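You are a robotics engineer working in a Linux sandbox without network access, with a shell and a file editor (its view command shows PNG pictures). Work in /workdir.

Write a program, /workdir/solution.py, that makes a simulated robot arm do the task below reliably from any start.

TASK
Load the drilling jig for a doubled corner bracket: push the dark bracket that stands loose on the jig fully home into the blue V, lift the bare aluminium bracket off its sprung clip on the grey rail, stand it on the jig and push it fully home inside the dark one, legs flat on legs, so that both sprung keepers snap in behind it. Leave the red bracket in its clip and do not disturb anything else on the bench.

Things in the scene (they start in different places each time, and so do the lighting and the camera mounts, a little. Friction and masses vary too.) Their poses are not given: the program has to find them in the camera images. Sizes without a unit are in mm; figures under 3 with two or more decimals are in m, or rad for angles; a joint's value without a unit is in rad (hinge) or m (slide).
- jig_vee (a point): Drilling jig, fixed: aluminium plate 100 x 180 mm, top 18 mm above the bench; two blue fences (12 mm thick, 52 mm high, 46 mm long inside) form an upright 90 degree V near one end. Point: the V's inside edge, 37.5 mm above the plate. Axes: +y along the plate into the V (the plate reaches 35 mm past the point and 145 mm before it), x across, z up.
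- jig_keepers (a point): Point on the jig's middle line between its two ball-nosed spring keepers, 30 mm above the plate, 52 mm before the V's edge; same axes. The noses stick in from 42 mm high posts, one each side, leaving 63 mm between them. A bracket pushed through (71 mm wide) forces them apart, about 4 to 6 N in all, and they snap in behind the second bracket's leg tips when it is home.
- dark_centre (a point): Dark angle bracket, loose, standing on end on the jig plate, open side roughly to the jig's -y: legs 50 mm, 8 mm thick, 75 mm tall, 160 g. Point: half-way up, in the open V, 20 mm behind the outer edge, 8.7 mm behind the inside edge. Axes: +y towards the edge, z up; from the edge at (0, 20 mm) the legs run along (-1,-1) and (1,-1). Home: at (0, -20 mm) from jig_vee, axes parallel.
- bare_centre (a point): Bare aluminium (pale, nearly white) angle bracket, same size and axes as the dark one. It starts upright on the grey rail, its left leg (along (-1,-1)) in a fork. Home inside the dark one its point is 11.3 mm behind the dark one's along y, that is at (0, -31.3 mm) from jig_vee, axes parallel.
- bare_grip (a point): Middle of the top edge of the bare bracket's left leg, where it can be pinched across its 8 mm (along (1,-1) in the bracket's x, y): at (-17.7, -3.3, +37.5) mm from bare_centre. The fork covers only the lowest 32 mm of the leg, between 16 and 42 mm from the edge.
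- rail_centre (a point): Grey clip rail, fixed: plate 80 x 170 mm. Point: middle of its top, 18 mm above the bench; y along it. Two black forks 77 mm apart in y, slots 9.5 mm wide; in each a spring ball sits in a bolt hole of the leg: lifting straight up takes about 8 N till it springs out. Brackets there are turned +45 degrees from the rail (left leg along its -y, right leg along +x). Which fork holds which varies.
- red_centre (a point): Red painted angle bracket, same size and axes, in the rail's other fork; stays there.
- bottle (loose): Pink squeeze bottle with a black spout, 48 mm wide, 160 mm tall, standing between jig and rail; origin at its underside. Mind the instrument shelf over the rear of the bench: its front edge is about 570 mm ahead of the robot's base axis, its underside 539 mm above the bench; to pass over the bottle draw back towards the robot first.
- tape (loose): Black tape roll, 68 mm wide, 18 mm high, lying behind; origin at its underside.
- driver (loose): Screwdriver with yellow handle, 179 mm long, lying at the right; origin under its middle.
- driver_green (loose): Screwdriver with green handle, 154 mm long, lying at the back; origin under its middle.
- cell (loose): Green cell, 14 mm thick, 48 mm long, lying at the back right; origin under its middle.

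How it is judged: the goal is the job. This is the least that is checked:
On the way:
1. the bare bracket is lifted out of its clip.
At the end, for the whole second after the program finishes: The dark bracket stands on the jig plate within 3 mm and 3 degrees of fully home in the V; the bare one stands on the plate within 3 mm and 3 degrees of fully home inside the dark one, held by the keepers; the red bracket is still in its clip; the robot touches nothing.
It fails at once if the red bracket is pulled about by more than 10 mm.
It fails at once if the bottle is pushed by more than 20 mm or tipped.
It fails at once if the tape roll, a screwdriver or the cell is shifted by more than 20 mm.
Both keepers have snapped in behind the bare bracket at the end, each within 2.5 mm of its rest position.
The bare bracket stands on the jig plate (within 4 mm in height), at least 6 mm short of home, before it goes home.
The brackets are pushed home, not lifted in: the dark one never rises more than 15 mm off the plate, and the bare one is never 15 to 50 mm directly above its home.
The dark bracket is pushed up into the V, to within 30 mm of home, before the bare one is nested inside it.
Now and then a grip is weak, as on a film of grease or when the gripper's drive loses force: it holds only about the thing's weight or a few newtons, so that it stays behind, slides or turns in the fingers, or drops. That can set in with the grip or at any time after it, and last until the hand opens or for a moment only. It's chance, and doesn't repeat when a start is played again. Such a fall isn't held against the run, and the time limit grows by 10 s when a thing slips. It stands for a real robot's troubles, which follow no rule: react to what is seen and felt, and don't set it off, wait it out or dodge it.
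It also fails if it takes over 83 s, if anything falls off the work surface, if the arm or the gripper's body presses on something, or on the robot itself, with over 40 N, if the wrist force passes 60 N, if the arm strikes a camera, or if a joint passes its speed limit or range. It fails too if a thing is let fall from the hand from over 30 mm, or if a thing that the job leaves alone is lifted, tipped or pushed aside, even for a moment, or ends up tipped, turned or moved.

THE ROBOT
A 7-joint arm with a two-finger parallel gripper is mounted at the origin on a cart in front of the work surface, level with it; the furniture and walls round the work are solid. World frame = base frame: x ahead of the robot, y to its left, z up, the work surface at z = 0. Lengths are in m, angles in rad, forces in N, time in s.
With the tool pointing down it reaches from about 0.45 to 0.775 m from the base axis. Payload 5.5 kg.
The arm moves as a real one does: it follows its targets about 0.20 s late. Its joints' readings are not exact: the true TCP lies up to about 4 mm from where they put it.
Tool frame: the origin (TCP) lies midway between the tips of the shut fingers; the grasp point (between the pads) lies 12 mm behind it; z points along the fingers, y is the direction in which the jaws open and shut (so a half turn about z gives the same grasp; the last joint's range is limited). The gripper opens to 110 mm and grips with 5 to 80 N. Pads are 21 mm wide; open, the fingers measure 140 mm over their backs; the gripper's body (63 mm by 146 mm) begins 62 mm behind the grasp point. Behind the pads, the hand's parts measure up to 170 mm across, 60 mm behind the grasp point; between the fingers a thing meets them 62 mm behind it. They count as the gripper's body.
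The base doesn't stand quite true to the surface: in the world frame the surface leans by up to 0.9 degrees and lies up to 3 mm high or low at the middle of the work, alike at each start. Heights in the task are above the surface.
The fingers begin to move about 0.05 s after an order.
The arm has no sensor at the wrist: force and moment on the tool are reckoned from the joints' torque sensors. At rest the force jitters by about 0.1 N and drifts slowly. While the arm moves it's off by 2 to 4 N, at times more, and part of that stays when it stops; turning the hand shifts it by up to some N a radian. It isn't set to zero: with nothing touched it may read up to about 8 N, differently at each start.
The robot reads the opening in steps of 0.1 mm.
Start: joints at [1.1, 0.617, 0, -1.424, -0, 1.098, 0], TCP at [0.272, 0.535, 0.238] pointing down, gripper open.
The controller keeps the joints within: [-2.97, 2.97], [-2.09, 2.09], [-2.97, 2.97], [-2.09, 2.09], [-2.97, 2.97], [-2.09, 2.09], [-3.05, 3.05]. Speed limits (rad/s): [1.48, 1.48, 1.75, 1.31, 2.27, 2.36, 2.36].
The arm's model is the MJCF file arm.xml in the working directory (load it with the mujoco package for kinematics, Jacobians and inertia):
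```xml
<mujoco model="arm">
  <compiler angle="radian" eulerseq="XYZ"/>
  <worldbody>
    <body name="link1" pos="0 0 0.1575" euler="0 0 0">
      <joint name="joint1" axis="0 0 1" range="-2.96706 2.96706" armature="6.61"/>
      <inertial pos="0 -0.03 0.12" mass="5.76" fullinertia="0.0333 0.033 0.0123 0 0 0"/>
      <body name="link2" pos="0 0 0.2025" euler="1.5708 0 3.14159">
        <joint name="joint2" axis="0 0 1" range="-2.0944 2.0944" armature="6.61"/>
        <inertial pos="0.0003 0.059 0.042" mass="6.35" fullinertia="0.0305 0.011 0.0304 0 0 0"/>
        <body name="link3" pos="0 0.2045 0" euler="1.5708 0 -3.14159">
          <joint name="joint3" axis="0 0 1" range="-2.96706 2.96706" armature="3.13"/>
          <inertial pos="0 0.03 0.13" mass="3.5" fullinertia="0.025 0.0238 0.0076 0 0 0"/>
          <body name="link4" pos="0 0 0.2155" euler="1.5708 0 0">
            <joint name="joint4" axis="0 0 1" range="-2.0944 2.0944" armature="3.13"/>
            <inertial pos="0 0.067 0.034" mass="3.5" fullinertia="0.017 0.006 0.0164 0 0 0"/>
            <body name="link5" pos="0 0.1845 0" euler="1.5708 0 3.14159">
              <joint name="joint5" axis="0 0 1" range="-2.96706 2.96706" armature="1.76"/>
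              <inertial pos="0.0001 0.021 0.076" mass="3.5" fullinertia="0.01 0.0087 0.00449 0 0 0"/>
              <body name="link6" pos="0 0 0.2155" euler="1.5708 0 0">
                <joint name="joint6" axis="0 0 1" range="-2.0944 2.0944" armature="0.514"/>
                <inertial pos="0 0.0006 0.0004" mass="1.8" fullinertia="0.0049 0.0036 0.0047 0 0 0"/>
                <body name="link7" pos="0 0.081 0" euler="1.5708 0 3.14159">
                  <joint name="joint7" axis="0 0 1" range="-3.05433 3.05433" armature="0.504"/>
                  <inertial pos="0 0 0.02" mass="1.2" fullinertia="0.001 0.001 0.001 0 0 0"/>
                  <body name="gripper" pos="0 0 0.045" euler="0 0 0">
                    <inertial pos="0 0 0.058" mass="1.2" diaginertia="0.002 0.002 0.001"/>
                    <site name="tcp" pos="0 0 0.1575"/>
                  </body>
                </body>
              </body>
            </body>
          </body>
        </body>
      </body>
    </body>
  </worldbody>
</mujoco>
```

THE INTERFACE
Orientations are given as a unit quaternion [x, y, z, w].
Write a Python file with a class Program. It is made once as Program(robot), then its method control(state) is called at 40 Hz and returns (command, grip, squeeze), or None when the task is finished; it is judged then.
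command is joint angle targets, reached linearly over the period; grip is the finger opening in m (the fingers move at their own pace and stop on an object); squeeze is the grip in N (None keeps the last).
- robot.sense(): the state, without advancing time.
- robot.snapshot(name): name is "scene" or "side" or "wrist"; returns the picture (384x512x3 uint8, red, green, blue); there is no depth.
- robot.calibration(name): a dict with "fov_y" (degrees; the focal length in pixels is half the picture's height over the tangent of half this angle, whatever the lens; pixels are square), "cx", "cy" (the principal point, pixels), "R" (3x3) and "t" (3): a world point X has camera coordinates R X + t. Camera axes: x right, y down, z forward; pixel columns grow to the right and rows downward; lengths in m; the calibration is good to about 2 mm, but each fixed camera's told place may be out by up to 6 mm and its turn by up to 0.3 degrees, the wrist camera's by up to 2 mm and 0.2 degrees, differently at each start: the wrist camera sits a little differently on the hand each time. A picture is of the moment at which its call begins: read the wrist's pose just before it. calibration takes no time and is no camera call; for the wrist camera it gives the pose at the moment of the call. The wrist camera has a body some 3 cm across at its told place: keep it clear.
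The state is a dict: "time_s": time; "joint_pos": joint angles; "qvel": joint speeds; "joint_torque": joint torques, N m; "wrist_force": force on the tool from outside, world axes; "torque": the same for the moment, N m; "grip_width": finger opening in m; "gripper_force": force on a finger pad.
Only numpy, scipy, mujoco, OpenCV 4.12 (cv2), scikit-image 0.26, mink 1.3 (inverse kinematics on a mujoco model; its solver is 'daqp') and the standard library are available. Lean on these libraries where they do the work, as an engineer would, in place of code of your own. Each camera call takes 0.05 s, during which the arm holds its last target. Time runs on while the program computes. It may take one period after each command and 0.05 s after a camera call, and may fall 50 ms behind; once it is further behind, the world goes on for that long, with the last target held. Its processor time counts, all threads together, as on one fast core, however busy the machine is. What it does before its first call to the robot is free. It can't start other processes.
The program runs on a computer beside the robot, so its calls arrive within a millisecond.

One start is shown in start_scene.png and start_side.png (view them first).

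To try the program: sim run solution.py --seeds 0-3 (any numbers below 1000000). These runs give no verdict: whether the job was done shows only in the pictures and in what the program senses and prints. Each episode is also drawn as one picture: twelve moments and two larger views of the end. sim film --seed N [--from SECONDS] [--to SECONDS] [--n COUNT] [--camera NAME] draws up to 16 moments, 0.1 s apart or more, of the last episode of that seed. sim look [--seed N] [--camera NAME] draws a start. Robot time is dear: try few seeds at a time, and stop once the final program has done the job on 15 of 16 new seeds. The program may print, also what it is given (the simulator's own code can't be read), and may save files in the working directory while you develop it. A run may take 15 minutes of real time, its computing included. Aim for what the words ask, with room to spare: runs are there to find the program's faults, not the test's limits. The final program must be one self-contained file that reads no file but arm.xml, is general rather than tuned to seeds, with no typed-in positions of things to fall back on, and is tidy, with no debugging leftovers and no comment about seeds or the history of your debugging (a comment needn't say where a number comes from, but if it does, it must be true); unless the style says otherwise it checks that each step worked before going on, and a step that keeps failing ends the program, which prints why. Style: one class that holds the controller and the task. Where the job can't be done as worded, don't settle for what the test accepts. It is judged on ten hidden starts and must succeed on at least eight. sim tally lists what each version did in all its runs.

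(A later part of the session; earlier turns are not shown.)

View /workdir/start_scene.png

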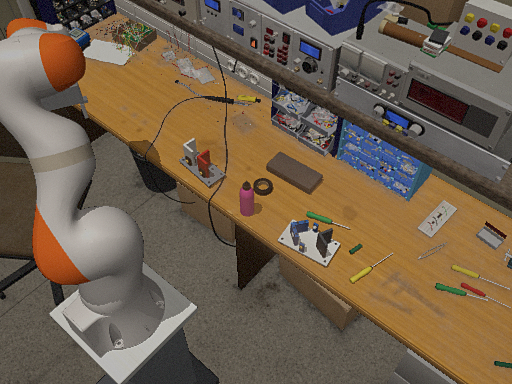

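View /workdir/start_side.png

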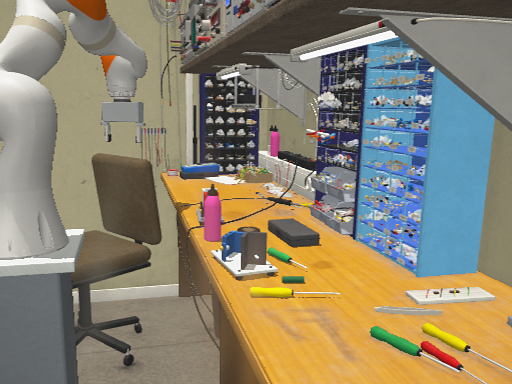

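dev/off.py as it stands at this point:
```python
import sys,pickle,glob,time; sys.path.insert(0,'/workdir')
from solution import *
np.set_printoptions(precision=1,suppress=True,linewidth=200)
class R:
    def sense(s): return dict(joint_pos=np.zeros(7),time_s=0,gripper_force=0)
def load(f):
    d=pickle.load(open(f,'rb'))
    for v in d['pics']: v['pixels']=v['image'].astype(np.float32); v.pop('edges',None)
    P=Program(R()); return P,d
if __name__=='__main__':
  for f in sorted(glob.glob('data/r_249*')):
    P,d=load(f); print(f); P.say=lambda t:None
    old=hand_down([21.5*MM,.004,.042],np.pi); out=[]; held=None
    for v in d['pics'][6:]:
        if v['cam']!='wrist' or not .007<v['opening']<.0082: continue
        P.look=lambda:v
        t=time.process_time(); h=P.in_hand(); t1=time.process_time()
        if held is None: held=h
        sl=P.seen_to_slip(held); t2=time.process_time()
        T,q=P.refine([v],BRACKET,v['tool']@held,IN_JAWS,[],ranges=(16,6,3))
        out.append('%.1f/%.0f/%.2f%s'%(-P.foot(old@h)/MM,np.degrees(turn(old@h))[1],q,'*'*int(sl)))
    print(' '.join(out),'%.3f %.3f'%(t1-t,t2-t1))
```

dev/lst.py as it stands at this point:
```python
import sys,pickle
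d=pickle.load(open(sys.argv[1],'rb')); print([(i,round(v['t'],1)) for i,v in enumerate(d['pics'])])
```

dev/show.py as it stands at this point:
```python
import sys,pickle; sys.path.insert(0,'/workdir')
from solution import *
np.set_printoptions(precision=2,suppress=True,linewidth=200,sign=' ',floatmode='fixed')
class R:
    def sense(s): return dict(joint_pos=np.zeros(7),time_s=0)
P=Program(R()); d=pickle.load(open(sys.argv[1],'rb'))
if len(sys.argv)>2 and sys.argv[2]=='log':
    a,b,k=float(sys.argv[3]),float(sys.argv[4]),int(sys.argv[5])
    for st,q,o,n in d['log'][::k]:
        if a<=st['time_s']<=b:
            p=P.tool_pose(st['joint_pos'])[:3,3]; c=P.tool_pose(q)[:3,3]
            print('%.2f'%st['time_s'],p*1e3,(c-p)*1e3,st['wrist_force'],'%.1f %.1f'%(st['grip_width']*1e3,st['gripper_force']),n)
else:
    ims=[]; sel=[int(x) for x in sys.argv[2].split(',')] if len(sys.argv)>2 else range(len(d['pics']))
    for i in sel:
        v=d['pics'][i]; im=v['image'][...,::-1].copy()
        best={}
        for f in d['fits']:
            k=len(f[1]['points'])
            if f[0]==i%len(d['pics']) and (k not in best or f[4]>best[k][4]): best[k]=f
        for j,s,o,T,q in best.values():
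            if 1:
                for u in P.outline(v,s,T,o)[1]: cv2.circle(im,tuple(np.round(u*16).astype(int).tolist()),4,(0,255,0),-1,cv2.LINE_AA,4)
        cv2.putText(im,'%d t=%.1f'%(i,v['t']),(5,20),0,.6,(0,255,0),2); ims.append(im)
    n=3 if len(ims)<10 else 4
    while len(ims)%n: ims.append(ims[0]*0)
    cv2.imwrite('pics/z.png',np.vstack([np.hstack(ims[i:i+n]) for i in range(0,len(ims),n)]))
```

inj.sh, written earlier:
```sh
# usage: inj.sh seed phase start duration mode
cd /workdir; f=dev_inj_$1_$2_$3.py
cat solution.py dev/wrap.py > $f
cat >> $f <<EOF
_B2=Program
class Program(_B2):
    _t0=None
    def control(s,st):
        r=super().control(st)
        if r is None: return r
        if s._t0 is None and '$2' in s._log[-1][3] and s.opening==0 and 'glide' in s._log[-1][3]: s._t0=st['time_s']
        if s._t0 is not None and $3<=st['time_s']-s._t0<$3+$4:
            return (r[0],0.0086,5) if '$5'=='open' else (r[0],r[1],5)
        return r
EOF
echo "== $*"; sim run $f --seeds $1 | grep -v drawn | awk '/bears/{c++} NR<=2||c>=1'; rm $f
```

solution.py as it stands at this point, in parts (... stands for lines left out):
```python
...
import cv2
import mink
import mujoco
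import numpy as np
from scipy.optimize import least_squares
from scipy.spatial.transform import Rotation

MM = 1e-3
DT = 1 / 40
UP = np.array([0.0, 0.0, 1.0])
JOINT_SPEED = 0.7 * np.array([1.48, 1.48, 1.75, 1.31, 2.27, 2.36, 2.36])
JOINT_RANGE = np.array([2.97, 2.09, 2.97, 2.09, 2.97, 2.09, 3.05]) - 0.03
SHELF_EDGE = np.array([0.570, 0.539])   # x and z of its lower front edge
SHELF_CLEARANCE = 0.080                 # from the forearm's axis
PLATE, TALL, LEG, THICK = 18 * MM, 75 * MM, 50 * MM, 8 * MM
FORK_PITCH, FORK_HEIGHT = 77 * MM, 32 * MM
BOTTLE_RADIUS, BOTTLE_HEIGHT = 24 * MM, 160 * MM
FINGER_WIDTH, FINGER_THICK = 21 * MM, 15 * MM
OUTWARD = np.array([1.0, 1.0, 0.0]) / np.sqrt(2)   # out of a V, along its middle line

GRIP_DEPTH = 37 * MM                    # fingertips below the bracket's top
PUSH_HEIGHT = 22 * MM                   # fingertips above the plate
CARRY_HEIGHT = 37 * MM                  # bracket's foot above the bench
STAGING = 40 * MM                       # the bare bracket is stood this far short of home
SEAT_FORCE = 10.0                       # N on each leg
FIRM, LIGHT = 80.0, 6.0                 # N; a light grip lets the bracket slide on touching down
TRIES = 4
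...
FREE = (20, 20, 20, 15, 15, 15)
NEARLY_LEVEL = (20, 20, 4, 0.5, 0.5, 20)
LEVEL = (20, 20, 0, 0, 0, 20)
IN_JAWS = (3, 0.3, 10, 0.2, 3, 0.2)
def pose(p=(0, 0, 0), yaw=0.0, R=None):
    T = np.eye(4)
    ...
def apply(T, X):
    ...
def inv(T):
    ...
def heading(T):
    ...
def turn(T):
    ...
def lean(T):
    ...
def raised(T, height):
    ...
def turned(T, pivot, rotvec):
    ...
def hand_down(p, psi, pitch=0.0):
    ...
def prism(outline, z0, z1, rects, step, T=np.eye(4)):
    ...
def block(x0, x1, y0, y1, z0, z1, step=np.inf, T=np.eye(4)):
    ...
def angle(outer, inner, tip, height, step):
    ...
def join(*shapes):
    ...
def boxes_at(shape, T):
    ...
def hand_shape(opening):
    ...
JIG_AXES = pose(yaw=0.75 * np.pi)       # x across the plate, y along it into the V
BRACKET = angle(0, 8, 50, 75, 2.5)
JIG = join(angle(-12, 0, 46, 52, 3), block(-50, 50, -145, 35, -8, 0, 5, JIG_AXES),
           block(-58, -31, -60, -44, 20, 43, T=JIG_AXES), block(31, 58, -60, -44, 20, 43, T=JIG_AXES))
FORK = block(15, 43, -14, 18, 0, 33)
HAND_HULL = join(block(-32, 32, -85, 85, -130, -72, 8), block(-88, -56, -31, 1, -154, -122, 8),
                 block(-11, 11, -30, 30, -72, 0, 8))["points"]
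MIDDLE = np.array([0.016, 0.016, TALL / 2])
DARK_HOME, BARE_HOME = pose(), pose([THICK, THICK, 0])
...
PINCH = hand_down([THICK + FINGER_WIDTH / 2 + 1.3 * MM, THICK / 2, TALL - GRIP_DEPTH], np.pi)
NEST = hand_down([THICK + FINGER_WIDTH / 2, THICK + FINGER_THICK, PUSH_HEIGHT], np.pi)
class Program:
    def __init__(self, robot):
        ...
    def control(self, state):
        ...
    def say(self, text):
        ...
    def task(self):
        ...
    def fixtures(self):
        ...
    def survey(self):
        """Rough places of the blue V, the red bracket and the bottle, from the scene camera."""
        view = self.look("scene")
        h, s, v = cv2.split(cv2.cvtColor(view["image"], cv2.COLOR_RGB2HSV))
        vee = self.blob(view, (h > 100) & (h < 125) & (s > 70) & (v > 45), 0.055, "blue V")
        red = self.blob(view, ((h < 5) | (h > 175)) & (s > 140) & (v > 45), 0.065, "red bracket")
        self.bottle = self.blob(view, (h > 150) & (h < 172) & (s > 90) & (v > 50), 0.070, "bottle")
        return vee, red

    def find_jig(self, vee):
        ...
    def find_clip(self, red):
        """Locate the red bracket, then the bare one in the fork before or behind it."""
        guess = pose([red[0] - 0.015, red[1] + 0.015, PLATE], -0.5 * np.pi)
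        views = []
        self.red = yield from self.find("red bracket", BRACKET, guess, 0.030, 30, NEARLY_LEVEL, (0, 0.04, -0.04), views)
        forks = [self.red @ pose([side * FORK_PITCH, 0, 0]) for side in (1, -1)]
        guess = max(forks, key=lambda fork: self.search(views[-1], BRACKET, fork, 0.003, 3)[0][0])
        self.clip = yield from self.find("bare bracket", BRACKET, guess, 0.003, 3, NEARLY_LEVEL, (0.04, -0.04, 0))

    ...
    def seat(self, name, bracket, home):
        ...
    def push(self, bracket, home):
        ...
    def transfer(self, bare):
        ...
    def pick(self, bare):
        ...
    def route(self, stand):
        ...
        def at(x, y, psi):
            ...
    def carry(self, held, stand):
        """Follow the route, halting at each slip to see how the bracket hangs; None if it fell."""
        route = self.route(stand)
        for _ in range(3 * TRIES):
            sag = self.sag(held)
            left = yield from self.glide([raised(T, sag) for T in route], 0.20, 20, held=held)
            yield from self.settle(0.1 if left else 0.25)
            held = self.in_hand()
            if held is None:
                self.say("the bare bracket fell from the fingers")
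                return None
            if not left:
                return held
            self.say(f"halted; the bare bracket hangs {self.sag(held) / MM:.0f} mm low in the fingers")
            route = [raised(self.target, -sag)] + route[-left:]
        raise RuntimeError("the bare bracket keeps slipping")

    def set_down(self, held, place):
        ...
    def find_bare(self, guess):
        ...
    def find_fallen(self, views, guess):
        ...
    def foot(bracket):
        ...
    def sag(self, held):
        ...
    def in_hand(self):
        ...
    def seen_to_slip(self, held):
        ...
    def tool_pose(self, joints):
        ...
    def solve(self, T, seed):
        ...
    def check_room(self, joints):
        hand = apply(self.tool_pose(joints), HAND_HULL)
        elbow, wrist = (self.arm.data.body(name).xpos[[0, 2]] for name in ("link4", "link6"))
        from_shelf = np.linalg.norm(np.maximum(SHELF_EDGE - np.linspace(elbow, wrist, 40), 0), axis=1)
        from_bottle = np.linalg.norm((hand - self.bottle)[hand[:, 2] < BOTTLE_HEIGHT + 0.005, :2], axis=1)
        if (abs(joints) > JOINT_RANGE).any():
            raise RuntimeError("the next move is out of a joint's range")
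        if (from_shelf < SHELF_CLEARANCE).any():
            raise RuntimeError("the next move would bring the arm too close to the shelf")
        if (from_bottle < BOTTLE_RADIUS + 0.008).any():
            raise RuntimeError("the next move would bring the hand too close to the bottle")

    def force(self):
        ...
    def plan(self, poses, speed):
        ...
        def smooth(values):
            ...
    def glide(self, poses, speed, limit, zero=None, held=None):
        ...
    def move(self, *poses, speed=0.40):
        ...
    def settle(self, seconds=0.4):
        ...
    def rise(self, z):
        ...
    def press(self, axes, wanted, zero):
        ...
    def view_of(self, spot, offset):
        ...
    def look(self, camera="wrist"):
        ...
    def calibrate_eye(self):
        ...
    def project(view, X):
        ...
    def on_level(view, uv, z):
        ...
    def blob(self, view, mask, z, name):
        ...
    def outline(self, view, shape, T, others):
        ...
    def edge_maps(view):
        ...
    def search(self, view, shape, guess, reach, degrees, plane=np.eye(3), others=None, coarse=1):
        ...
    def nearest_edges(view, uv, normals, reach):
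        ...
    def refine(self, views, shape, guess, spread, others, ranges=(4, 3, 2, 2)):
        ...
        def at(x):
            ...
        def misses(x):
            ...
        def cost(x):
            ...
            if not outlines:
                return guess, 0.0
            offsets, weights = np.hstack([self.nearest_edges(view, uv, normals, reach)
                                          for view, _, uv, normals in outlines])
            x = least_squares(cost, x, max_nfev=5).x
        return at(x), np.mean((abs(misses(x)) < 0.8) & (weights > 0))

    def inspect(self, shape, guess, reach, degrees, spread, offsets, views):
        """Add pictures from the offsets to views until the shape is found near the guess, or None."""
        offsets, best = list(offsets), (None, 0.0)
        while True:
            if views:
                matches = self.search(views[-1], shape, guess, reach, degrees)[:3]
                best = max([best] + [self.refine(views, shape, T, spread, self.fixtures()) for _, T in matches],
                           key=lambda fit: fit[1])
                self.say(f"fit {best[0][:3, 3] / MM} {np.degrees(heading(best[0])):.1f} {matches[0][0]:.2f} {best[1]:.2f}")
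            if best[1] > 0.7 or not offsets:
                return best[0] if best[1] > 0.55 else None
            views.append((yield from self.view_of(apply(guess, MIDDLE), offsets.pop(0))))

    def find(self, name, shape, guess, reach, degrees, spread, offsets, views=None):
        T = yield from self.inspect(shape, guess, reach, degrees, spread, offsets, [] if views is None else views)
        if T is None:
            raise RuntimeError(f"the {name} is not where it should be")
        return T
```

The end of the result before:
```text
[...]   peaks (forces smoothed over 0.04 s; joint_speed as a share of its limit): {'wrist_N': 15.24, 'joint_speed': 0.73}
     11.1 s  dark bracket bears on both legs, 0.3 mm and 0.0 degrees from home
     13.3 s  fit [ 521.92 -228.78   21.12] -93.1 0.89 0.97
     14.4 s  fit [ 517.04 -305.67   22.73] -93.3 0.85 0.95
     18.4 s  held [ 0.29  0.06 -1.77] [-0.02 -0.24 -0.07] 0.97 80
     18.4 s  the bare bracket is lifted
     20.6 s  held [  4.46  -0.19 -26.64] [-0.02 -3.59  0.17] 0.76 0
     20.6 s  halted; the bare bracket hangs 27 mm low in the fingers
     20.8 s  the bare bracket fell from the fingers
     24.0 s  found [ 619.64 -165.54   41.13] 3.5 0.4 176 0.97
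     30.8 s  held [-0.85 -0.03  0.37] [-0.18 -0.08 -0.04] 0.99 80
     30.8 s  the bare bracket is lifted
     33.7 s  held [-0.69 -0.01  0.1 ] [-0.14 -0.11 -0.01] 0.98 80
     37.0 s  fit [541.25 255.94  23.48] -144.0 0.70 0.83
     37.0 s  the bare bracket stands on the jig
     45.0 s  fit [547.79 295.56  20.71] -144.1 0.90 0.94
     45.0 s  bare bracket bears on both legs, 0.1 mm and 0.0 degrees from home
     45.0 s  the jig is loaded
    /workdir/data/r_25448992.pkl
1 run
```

```bash
cd /workdir; cat > dev/gap.py <<'E'
import sys; sys.path.insert(0,'dev')
from off import *
P=Program(R())
def gap(T):
    q=np.array([0,.6,0,-1.4,0,1.1,0])
    for i in range(6): q=P.solve(T,q)
    P.tool_pose(q); e,w=(P.arm.data.body(n).xpos[[0,2]] for n in ("link4","link6"))
    return np.linalg.norm(np.maximum(SHELF_EDGE-np.linspace(e,w,40),0),axis=1).min()*1e3
for x in (.60,.63,.66):
  for y in (0,.35):
    print(x,y,np.array([gap(hand_down([x,y,z],0)) for z in (.08,.09,.1,.11,.12,.13)]))
# bottle estimate against the wrist pictures
for f in sorted(glob.glob('data/r_25*')):
    P,d=load(f); b=d['attrs']['bottle']; out=[]
    for v in d['pics']:
        if v['cam']!='wrist': continue
        h,s,u=cv2.split(cv2.cvtColor(v['image'],cv2.COLOR_RGB2HSV)); m=((h>150)&(h<172)&(s>90)&(u>40))
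        if m.sum()<1500 or v['tool'][2,3]<.16: continue
        X=P.on_level(v,np.argwhere(m)[:,::-1],0.002); cam=inv(v['extrinsic'])[:3,3]; r=np.linalg.norm(X[:,:2]-cam[:2],axis=1); n=X[r.argsort()[:15]].mean(0)[:2]; n=n+(n-cam[:2])/np.linalg.norm(n-cam[:2])*.024
        out.append((n-b[:2])*1e3)
    print(f,b[:2]*1e3,*out)
E
python dev/gap.py; python dev/lst.py data/r_25448992.pkl;  python dev/show.py data/r_25448992.pkl 15,16,17,18,19,20,21,22,23
```

View /workdir/pics/z.png

```text
0.6 0 [105.5 100.6  95.5  90.3  84.6  78.8]
0.6 0.35 [123.  116.8 110.6 104.2  97.5  90.6]
0.63 0 [94.1 88.9 83.6 78.2 72.5 66.6]
0.63 0.35 [116.2 109.8 103.3  96.8  90.   83.1]
0.66 0 [85.6 80.3 74.8 69.2 63.4 57.4]
0.66 0.35 [114.1 107.5 100.8  94.2  87.3  80.4]
data/r_25356537.pkl [502.5 -43.3] [16.2  9.8] [16.6 10.5] [15.6  2.2]
data/r_25357216.pkl [510.8 -59.4] [ 9.  13.3] [ 8.9 13.4] [9.8 5.7]
data/r_25359123.pkl [481.5 -51.5] [19.5 12.6] [18.3 12.7] [18.4  6.4]
data/r_25365634.pkl [506.6 -25.1] [20.8 11.3] [16.  10.8] [16.1 10. ]
data/r_25422892.pkl [509.5 -39.7] [8.9 2.4] [8.3 2.4]
data/r_25434566.pkl [511.1 -40.5]
data/r_25438250.pkl [506.  -34.3] [ 9.  11.2] [ 8.5 11.2] [ 8.3 11.3]
data/r_25448992.pkl [510.4 -52.8] [ 6.9 13.6] [ 5.9 13.9] [ 5.  11.9] [6.9 4.7]
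[(0, 0.0), (1, 0.0), (2, 1.8), (3, 11.1), (4, 13.3), (5, 14.4), (6, 18.4), (7, 18.7), (8, 18.9), (9, 19.1), (10, 19.3), (11, 19.5), (12, 19.7), (13, 19.9), (14, 20.1), (15, 20.3), (16, 20.6), (17, 20.8), (18, 22.9), (19, 24.0), (20, 30.8), (21, 31.0), (22, 31.2), (23, 31.4), (24, 31.6), (25, 31.8), (26, 32.0), (27, 32.2), (28, 32.4), (29, 32.6), (30, 32.8), (31, 33.0), (32, 33.2), (33, 33.4), (34, 33.7), (35, 37.0), (36, 45.0)]
```

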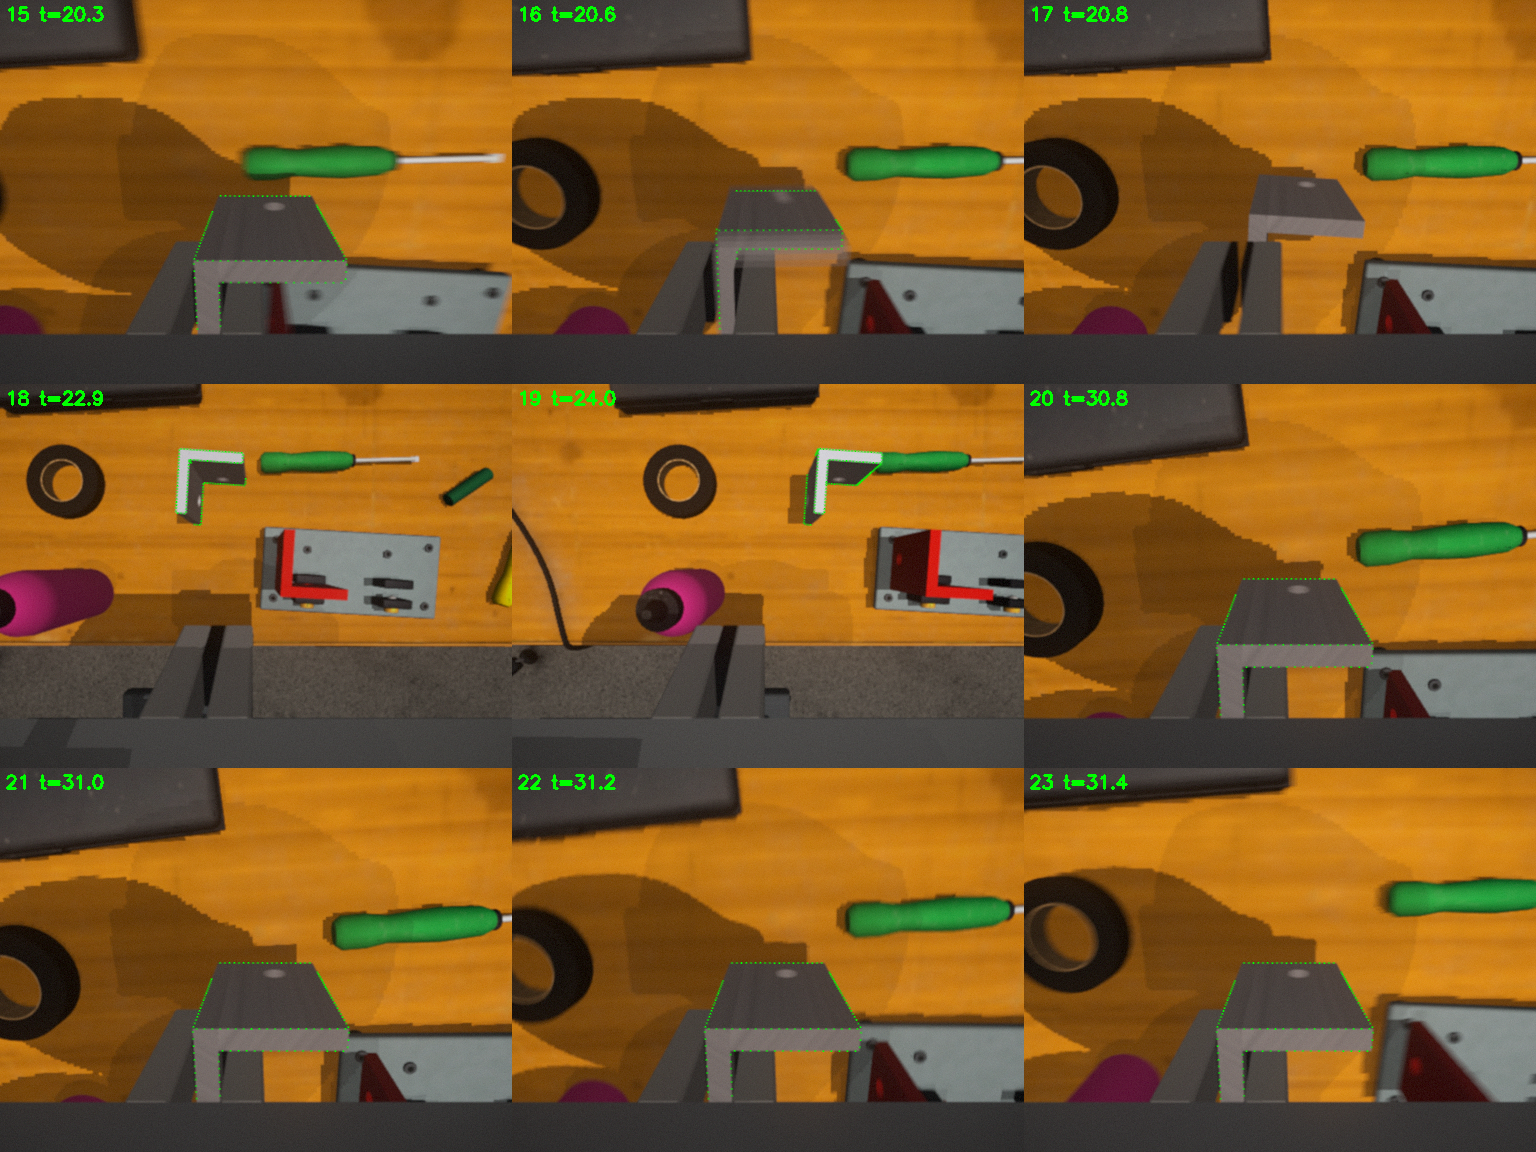

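```bash
cd /workdir; cat > dev/fa.py <<'E'
import sys; sys.path.insert(0,'dev')
from off import *
P=Program(R()); d=pickle.load(open(sorted(glob.glob('data/p1_*'))[0],'rb'))
t,n,st,c,im=[p for p in d['pics'] if p[1]=='side'][2]
v=dict(extrinsic=pose(c['t'],R=c['R']),focal=192/np.tan(np.radians(c['fov_y'])/2),centre=np.array([c['cx'],c['cy']]))
P.tool_pose(st['joint_pos']); e,w=(P.arm.data.body(n).xpos.copy() for n in ("link4","link6"))
k=5; big=cv2.resize(im[:150,90:320,::-1],None,fx=k,fy=k,interpolation=cv2.INTER_CUBIC)
u=(e-w)/np.linalg.norm(e-w); view=(w-inv(v['extrinsic'])[:3,3]); n=np.cross(u,view); n/=np.linalg.norm(n); n*=np.sign(n[2])
for s in np.arange(0,.26,.02):
    for r,col in ((0,(255,0,0)),(.05,(0,255,0)),(.06,(0,255,255)),(.07,(0,0,255))):
        p=(P.project(v,w+u*s+n*r)-[90,0]+.5)*k; cv2.circle(big,tuple(p.astype(int).tolist()),3,col,-1)
cv2.imwrite('pics/z.png',big)
E
python dev/fa.py; sim film --seed 9 --from 21.2 --to 22.6 --n 4 --camera side
```

View /workdir/pics/z.png

```text
picture: /workdir/pics/part_0_9.png
```

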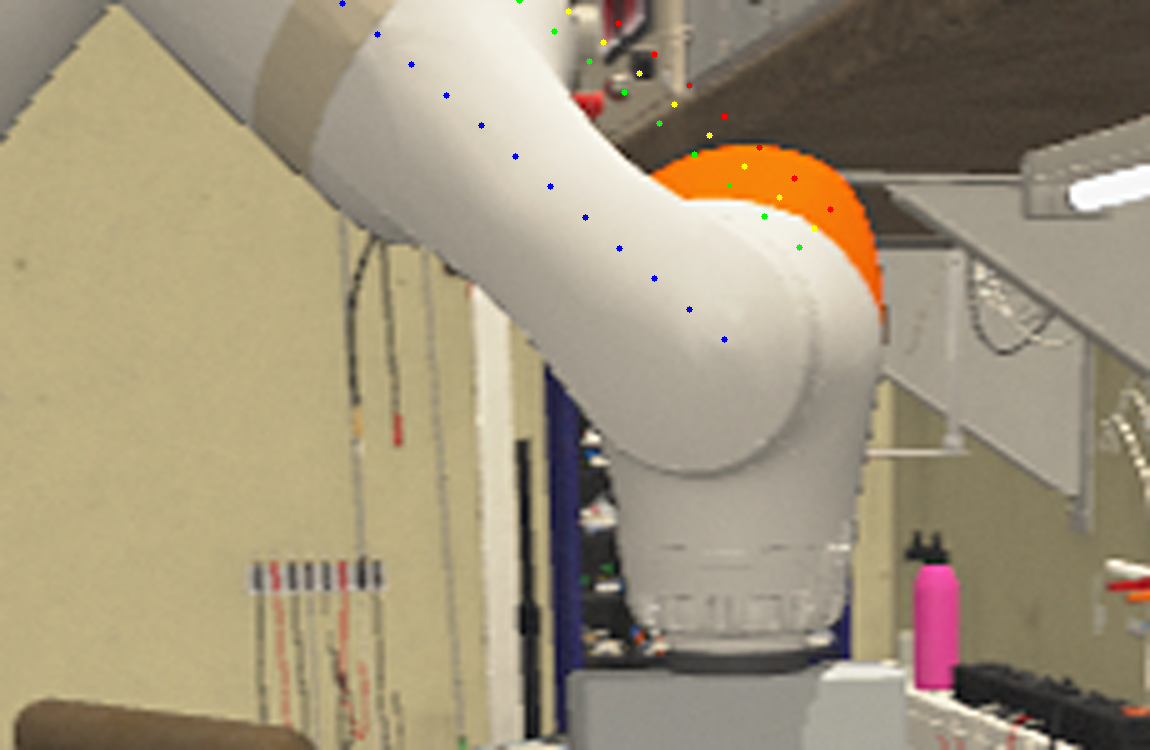

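```bash
cd /workdir; python - <<'E'
s=open('solution.py').read()
def rep(a,b):
    global s
    assert s.count(a)==1,a; s=s.replace(a,b)
rep("SHELF_CLEARANCE = 0.080                 # from the forearm's axis","SHELF_CLEARANCE = np.r_[np.full(39, 0.068), 0.100]   # along the forearm's axis, ending at the wrist")
rep("np.linspace(elbow, wrist, 40), 0), axis=1)","forearm, 0), axis=1)")
rep("        from_shelf =","        forearm = np.linspace(elbow, wrist, len(SHELF_CLEARANCE))\n        from_shelf =")
rep('0.070, "bottle"','0.058, "bottle"')
rep('''        self.clip = yield from self.find("bare bracket", BRACKET, guess, 0.003, 3, NEARLY_LEVEL, (0.04, -0.04, 0))
''','''        views.append((yield from self.view_of(apply(guess, MIDDLE), 0)))
        self.clip = yield from self.find("bare bracket", BRACKET, guess, 0.003, 3, NEARLY_LEVEL, (-0.04, 0.04), views)
''')
rep('''            sag = self.sag(held)
            left''','''            sag = min(self.sag(held), MAX_MAKE_UP)
            left''')
rep('''STAGING =''','''MAX_MAKE_UP = 22 * MM                   # the shelf lets the hand rise this much for a slipped bracket
STAGING =''')
rep("offsets, views=None):\n        T = yield from self.inspect(shape, guess, reach, degrees, spread, offsets, [] if views is None else views)","offsets, views):\n        T = yield from self.inspect(shape, guess, reach, degrees, spread, offsets, views)")
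open('solution.py','w').write(s)
E
sed -i "s/NR<=2||c>=1/NR<=2||(c>=1\&\&!\/fit|held\/)/" dev/inj.sh
sh dev/inj.sh 16 pick 0 1.3 open > o1 & sh dev/inj.sh 17 carry 0.45 0.3 open > o2 & sh dev/inj.sh 18 carry 2.3 0.3 open > o3 & sh dev/inj.sh 19 carry 3.3 0.3 open > o4 & wait; cat o1 o2 o3 o4
```

```text
== 16 pick 0 1.3 open
seed 16: ran (22.88 s, 0.51 s of it while the program computed)
  peaks (forces smoothed over 0.04 s; joint_speed as a share of its limit): {'wrist_N': 56.13, 'joint_speed': 0.7}
     12.5 s  dark bracket bears on both legs, 0.3 mm and 0.0 degrees from home
     20.1 s  the bare bracket slides in the fingers; putting it back
    Stopped at 21.6 s: the hand touched something on a free move
    /workdir/data/r_25534973.pkl
1 run
== 17 carry 0.45 0.3 open
seed 17: ran (28.04 s, 3.79 s of it while the program computed)
  peaks (forces smoothed over 0.04 s; joint_speed as a share of its limit): {'wrist_N': 13.69, 'joint_speed': 0.7}
     11.6 s  dark bracket bears on both legs, 0.1 mm and 0.1 degrees from home
     19.7 s  the bare bracket is lifted
     20.3 s  halted; the bare bracket hangs 38 mm low in the fingers
     20.6 s  the bare bracket fell from the fingers
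     23.5 s  found [ 535.4  -249.19   24.97] -0.6 90.4 -88 0.61
    Stopped at 23.5 s: the bare bracket has fallen over
    /workdir/data/r_25541507.pkl
1 run
== 18 carry 2.3 0.3 open
seed 18: ran (38.08 s, 0.68 s of it while the program computed)
  peaks (forces smoothed over 0.04 s; joint_speed as a share of its limit): {'wrist_N': 14.55, 'joint_speed': 0.71}
     12.5 s  dark bracket bears on both legs, 0.5 mm and 0.0 degrees from home
     20.2 s  the bare bracket is lifted
     22.6 s  halted; the bare bracket hangs 18 mm low in the fingers
     28.7 s  the bare bracket stands on the jig
     36.6 s  bare bracket bears on both legs, 0.6 mm and 0.1 degrees from home
     36.6 s  the jig is loaded
    /workdir/data/r_25552541.pkl
1 run
== 19 carry 3.3 0.3 open
seed 19: ran (37.78 s, 0.66 s of it while the program computed)
  peaks (forces smoothed over 0.04 s; joint_speed as a share of its limit): {'wrist_N': 13.3, 'joint_speed': 0.71}
     12.1 s  dark bracket bears on both legs, 0.1 mm and 0.0 degrees from home
     19.9 s  the bare bracket is lifted
     23.3 s  halted; the bare bracket hangs 15 mm low in the fingers
     28.3 s  the bare bracket stands on the jig
     36.3 s  bare bracket bears on both legs, 0.3 mm and 0.0 degrees from home
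     36.3 s  the jig is loaded
    /workdir/data/r_25552690.pkl
1 run
```

```bash
cd /workdir; python dev/show.py data/r_25534973.pkl log 18.9 22 2; python dev/show.py data/r_25534973.pkl 5,6; cp pics/z.png pics/z1.png;  python dev/show.py data/r_25541507.pkl 7,8,9,-3,-2,-1; cp pics/z.png pics/z2.png; python dev/show.py data/r_25552541.pkl log 22.2 23.8 2;  python dev/show.py data/r_25552541.pkl 18,19,20,21,22,23,24,25,26
```

View /workdir/pics/z1.png

View /workdir/pics/z2.png

View /workdir/pics/z.png

```text
18.91 [ 516.21  243.73   61.80] [-0.00  0.02 -0.08] [ 2.72  0.34  2.25] 18.9 0.0 transfer/pick/settle
18.96 [ 516.28  243.75   61.79] [-0.06  0.01 -0.07] [ 5.31 -4.73 19.57] 7.8 79.9 transfer/pick/settle
19.01 [ 516.81  243.82   62.20] [-0.60 -0.07 -0.47] [ 2.95 -1.65 17.12] 7.8 79.6 transfer/pick/settle
19.06 [ 516.82  243.84   62.22] [-0.61 -0.09 -0.50] [ 2.96 -1.74 16.08] 7.8 79.6 transfer/pick/settle
19.11 [ 516.82  243.84   62.22] [-0.60 -0.09 -0.45] [ 2.96 -1.79 16.24] 7.8 79.6 transfer/pick/glide
19.16 [ 516.51  243.79   61.97] [-0.29 -0.04  0.51] [ 3.21  0.27  2.97] 8.3 5.1 transfer/pick/glide
19.21 [ 516.34  243.76   61.84] [-0.11 -0.00  2.77] [ 2.60  0.25  1.81] 8.6 1.9 transfer/pick/glide
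19.26 [ 516.24  243.74   61.92] [-0.01  0.02  5.94] [ 2.92  0.61  0.45] 8.6 1.1 transfer/pick/glide
19.31 [ 516.20  243.74   62.46] [ 0.03  0.03  8.89] [ 2.94  0.88  0.12] 8.6 1.1 transfer/pick/glide
19.36 [ 516.18  243.73   63.71] [  0.05   0.04  11.14] [ 3.22  1.09 -0.15] 8.6 1.1 transfer/pick/glide
19.41 [ 516.17  243.72   65.66] [  0.06   0.04  12.69] [ 3.46  1.05 -0.23] 8.6 1.1 transfer/pick/glide
19.46 [ 516.18  243.73   68.14] [  0.05   0.03  13.71] [ 3.04  1.11  0.43] 8.6 0.9 transfer/pick/glide
19.51 [ 516.19  243.74   71.00] [  0.04   0.02  14.35] [ 2.92  0.85  0.24] 8.6 0.7 transfer/pick/glide
19.56 [ 516.20  243.75   74.10] [  0.03   0.01  14.75] [ 3.40  0.51  0.57] 8.6 0.3 transfer/pick/glide
19.61 [ 516.21  243.76   77.35] [  0.03   0.00  15.00] [ 3.84  0.93  0.79] 8.6 0.2 transfer/pick/glide
19.66 [ 516.22  243.77   80.70] [ 0.01 -0.01 15.15] [ 2.87  0.98  0.54] 8.6 0.1 transfer/pick/glide
19.71 [ 516.26  243.78   84.12] [-0.02 -0.02 15.09] [ 3.91  0.01  1.00] 8.6 0.0 transfer/pick/glide
19.76 [ 516.27  243.78   87.57] [-0.05 -0.03 14.12] [ 3.68 -0.51  0.71] 8.6 0.0 transfer/pick/glide
19.81 [ 516.28  243.79   91.00] [-0.07 -0.03 11.74] [ 3.82  0.47  1.85] 8.6 0.0 transfer/pick/glide
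19.86 [ 516.30  243.79   94.24] [-0.09 -0.04  8.65] [ 3.80  1.20  1.77] 8.6 0.0 transfer/pick/glide
19.91 [ 516.32  243.80   97.00] [-0.11 -0.05  5.89] [ 4.09  0.86  2.05] 8.6 0.0 transfer/pick/settle
19.96 [ 516.32  243.80   99.06] [-0.11 -0.05  3.83] [ 4.40  1.48  1.59] 8.6 0.0 transfer/pick/settle
20.01 [ 516.31  243.80  100.46] [-0.10 -0.04  2.43] [ 4.63  1.95  1.29] 8.6 0.0 transfer/pick/settle
20.06 [ 516.29  243.79  101.38] [-0.08 -0.03  1.52] [ 5.12  1.88  1.12] 8.6 0.0 transfer/pick/settle
20.11 [ 516.26  243.78  101.95] [-0.05 -0.02  0.94] [ 4.96  1.34  1.15] 8.6 0.0 transfer/pick/settle
20.26 [ 516.23  243.76  102.67] [-0.02 -0.01  0.22] [ 4.79  1.52  1.23] 8.6 0.0 transfer/pick/set_down/settle
20.31 [ 516.22  243.76  102.76] [-0.01 -0.00  0.14] [ 4.77  1.48  1.28] 8.6 0.0 transfer/pick/set_down/settle
20.36 [ 516.22  243.75  102.81] [-0.08  0.16  0.05] [ 4.81  1.44  1.18] 8.6 0.0 transfer/pick/set_down/glide
20.41 [ 516.22  243.75  102.84] [-0.37  0.95 -0.07] [ 4.83  1.44  1.31] 8.6 0.0 transfer/pick/set_down/glide
20.46 [ 516.22  243.82  102.86] [-0.55  2.25 -0.02] [ 4.80  1.76  1.32] 8.6 0.0 transfer/pick/set_down/glide
20.51 [ 516.03  244.21  102.82] [-0.36  3.29  0.20] [ 5.25  2.42  1.11] 3.5 0.0 transfer/pick/set_down/glide
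20.56 [ 515.63  244.88  102.68] [ 0.08  3.98  0.51] [ 5.19  1.83  0.50] 1.2 0.0 transfer/pick/set_down/glide
20.61 [ 515.13  245.75  102.50] [ 0.80  4.19  0.54] [ 5.07  1.26  0.53] 0.5 0.0 transfer/pick/set_down/glide
20.66 [ 514.57  246.71  102.29] [ 1.56  3.71 -0.36] [ 4.06  0.68  0.90] 0.5 0.0 transfer/pick/set_down/glide
20.71 [ 514.22  247.65  102.12] [ 1.96  2.83 -2.03] [ 4.37 -0.13  1.83] 0.5 0.0 transfer/pick/set_down/glide
20.76 [ 514.27  248.42  101.88] [ 1.90  2.05 -3.39] [ 3.17 -0.01  1.09] 0.5 0.0 transfer/pick/set_down/glide
20.81 [ 514.64  248.99  101.39] [ 1.53  1.48 -3.62] [ 2.91 -0.24  0.91] 0.5 0.0 transfer/pick/set_down/glide
20.86 [ 515.07  249.42  100.63] [ 1.10  1.05 -2.97] [ 2.55 -1.08  1.11] 0.5 0.0 transfer/pick/set_down/glide
20.91 [ 515.45  249.76   99.85] [ 0.72  0.71 -2.18] [-0.07 -3.46 14.08] 0.5 6.4 transfer/pick/set_down/settle
20.96 [ 515.73  250.01   99.46] [ 0.44  0.47 -1.79] [-3.49 -6.20 31.33] 0.5 15.0 transfer/pick/set_down/settle
21.01 [ 516.00  250.22   99.29] [ 0.17  0.25 -1.62] [-5.39 -7.63 40.39] 0.5 19.5 transfer/pick/set_down/settle
21.06 [ 516.19  250.38   99.19] [-0.02  0.09 -1.53] [-6.96 -8.44 45.92] 0.5 22.2 transfer/pick/set_down/settle
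21.11 [ 516.31  250.49   99.13] [-0.14 -0.01 -1.47] [-7.64 -8.43 49.19] 0.5 24.0 transfer/pick/set_down/settle
21.16 [ 516.38  250.55   99.09] [-0.21 -0.08 -1.42] [-8.78 -9.46 51.07] 0.8 24.9 transfer/pick/set_down/settle
21.21 [ 516.40  250.57   99.05] [-0.23 -0.10 -1.38] [ -9.24 -10.02  52.81] 0.8 25.7 transfer/pick/set_down/settle
21.26 [ 516.41  250.58   99.03] [-0.24 -0.11 -1.36] [ -9.70 -10.36  53.95] 0.8 26.2 transfer/pick/set_down/settle
21.31 [ 516.41  250.59   99.02] [-0.24 -0.12 -1.35] [ -9.95 -10.59  54.56] 0.8 26.5 transfer/pick/set_down/settle
21.36 [ 516.41  250.60   99.01] [-0.24 -0.12 -1.34] [-10.09 -10.59  54.91] 0.8 26.7 transfer/pick/set_down/settle
21.41 [ 516.42  250.60   99.01] [-0.24 -0.13 -1.09] [-10.19 -10.69  55.15] 0.8 26.8 transfer/pick/set_down/rise/move/glide
21.46 [ 516.41  250.61   99.01] [-0.23 -0.12  0.50] [-10.24 -10.65  55.22] 0.8 26.8 transfer/pick/set_down/rise/move/glide
21.51 [ 516.38  250.61   99.05] [-0.17 -0.10  4.07] [ -9.99 -10.07  51.97] 0.8 25.3 transfer/pick/set_down/rise/move/glide
21.56 [ 516.44  250.62   99.30] [-0.23 -0.12  8.50] [-5.28 -5.90 36.28] 0.9 17.5 transfer/pick/set_down/rise/move/glide
22.23 [ 645.29   54.61   79.43] [ -0.39 -55.90  -0.39] [ 1.12 -0.60 -1.10] 7.6 79.9 transfer/carry/glide
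22.32 [ 645.31   34.20   79.28] [ -0.41 -45.48  -0.32] [ 1.29 -2.54 -1.73] 7.6 79.9 transfer/carry/glide
22.38 [ 645.27   25.01   79.20] [ -0.37 -46.30  -0.32] [ 1.20  1.54 -1.03] 7.6 79.9 transfer/carry/glide
22.43 [ 645.29   14.66   79.12] [ -0.39 -55.94  -0.39] [ 1.50  0.93 -0.11] 7.6 79.9 transfer/carry/glide
22.52 [645.28  -5.76  78.96] [  0.13 -20.25  -0.14] [ 0.60 -0.82 -2.20] 8.0 5.0 transfer/carry/settle
22.57 [645.25 -14.89  78.90] [  0.16 -11.12  -0.07] [ 0.99  0.21  0.01] 8.2 0.0 transfer/carry/settle
22.62 [645.29 -22.29  78.87] [ 0.11 -3.72 -0.00] [ 1.85 -5.40 -0.41] 8.6 0.2 transfer/carry/glide
22.78 [645.38 -25.87  78.84] [ 0.04 -0.14  0.78] [ 1.69 -0.22 -0.64] 8.6 1.8 transfer/carry/glide
22.83 [645.39 -25.94  78.86] [ 0.05 -0.21  3.45] [ 1.68 -0.00 -0.75] 8.6 1.8 transfer/carry/glide
22.88 [645.38 -25.99  79.00] [ 0.10 -4.68 12.88] [ 1.67 -0.44 -2.47] 7.6 80.0 transfer/carry/glide
22.98 [645.33 -26.15  80.89] [  0.16 -10.87  14.33] [ 1.78 -0.57 -2.70] 7.6 80.0 transfer/carry/glide
23.03 [645.27 -26.82  83.02] [  0.22 -18.94  13.39] [ 1.39  0.49 -3.44] 7.6 80.0 transfer/carry/glide
23.08 [645.35 -29.04  86.26] [  0.10 -36.55  10.16] [ 2.30  2.35 -2.85] 7.6 80.0 transfer/carry/glide
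23.18 [645.61 -38.24  91.89] [ -0.18 -37.35   4.46] [ 1.62 -0.47 -1.85] 7.6 80.0 transfer/carry/glide
23.23 [645.68 -44.38  93.55] [ -0.27 -41.21   2.72] [ 1.36  2.95 -2.15] 7.6 80.0 transfer/carry/glide
23.28 [645.74 -52.78  94.60] [ -0.38 -52.80   1.51] [ 1.66  1.56 -1.13] 7.6 80.0 transfer/carry/glide
23.38 [645.73 -71.23  95.62] [ -0.39 -44.35   0.42] [ 0.93 -1.18 -2.01] 7.6 80.0 transfer/carry/glide
23.43 [645.73 -79.96  95.82] [ -0.42 -45.62   0.14] [ 1.17  1.66 -0.15] 7.6 80.0 transfer/carry/glide
23.48 [645.77 -90.02  95.92] [ -0.49 -55.56  -0.11] [ 0.92  0.98 -0.70] 7.6 80.0 transfer/carry/glide
23.58 [ 645.71 -110.15   95.93] [ -0.45 -45.42  -0.20] [ 1.13 -2.05 -0.85] 7.6 80.0 transfer/carry/glide
23.63 [ 645.70 -119.28   95.90] [ -0.47 -46.29  -0.24] [-0.08  2.08 -1.60] 7.6 80.0 transfer/carry/glide
23.68 [ 645.73 -129.59   95.85] [ -0.54 -55.98  -0.35] [ 1.76  1.31 -1.06] 7.6 80.0 transfer/carry/glide
23.78 [ 645.65 -149.98   95.71] [ -0.47 -45.60  -0.29] [ 1.27 -1.71 -0.38] 7.6 80.0 transfer/carry/glide
```

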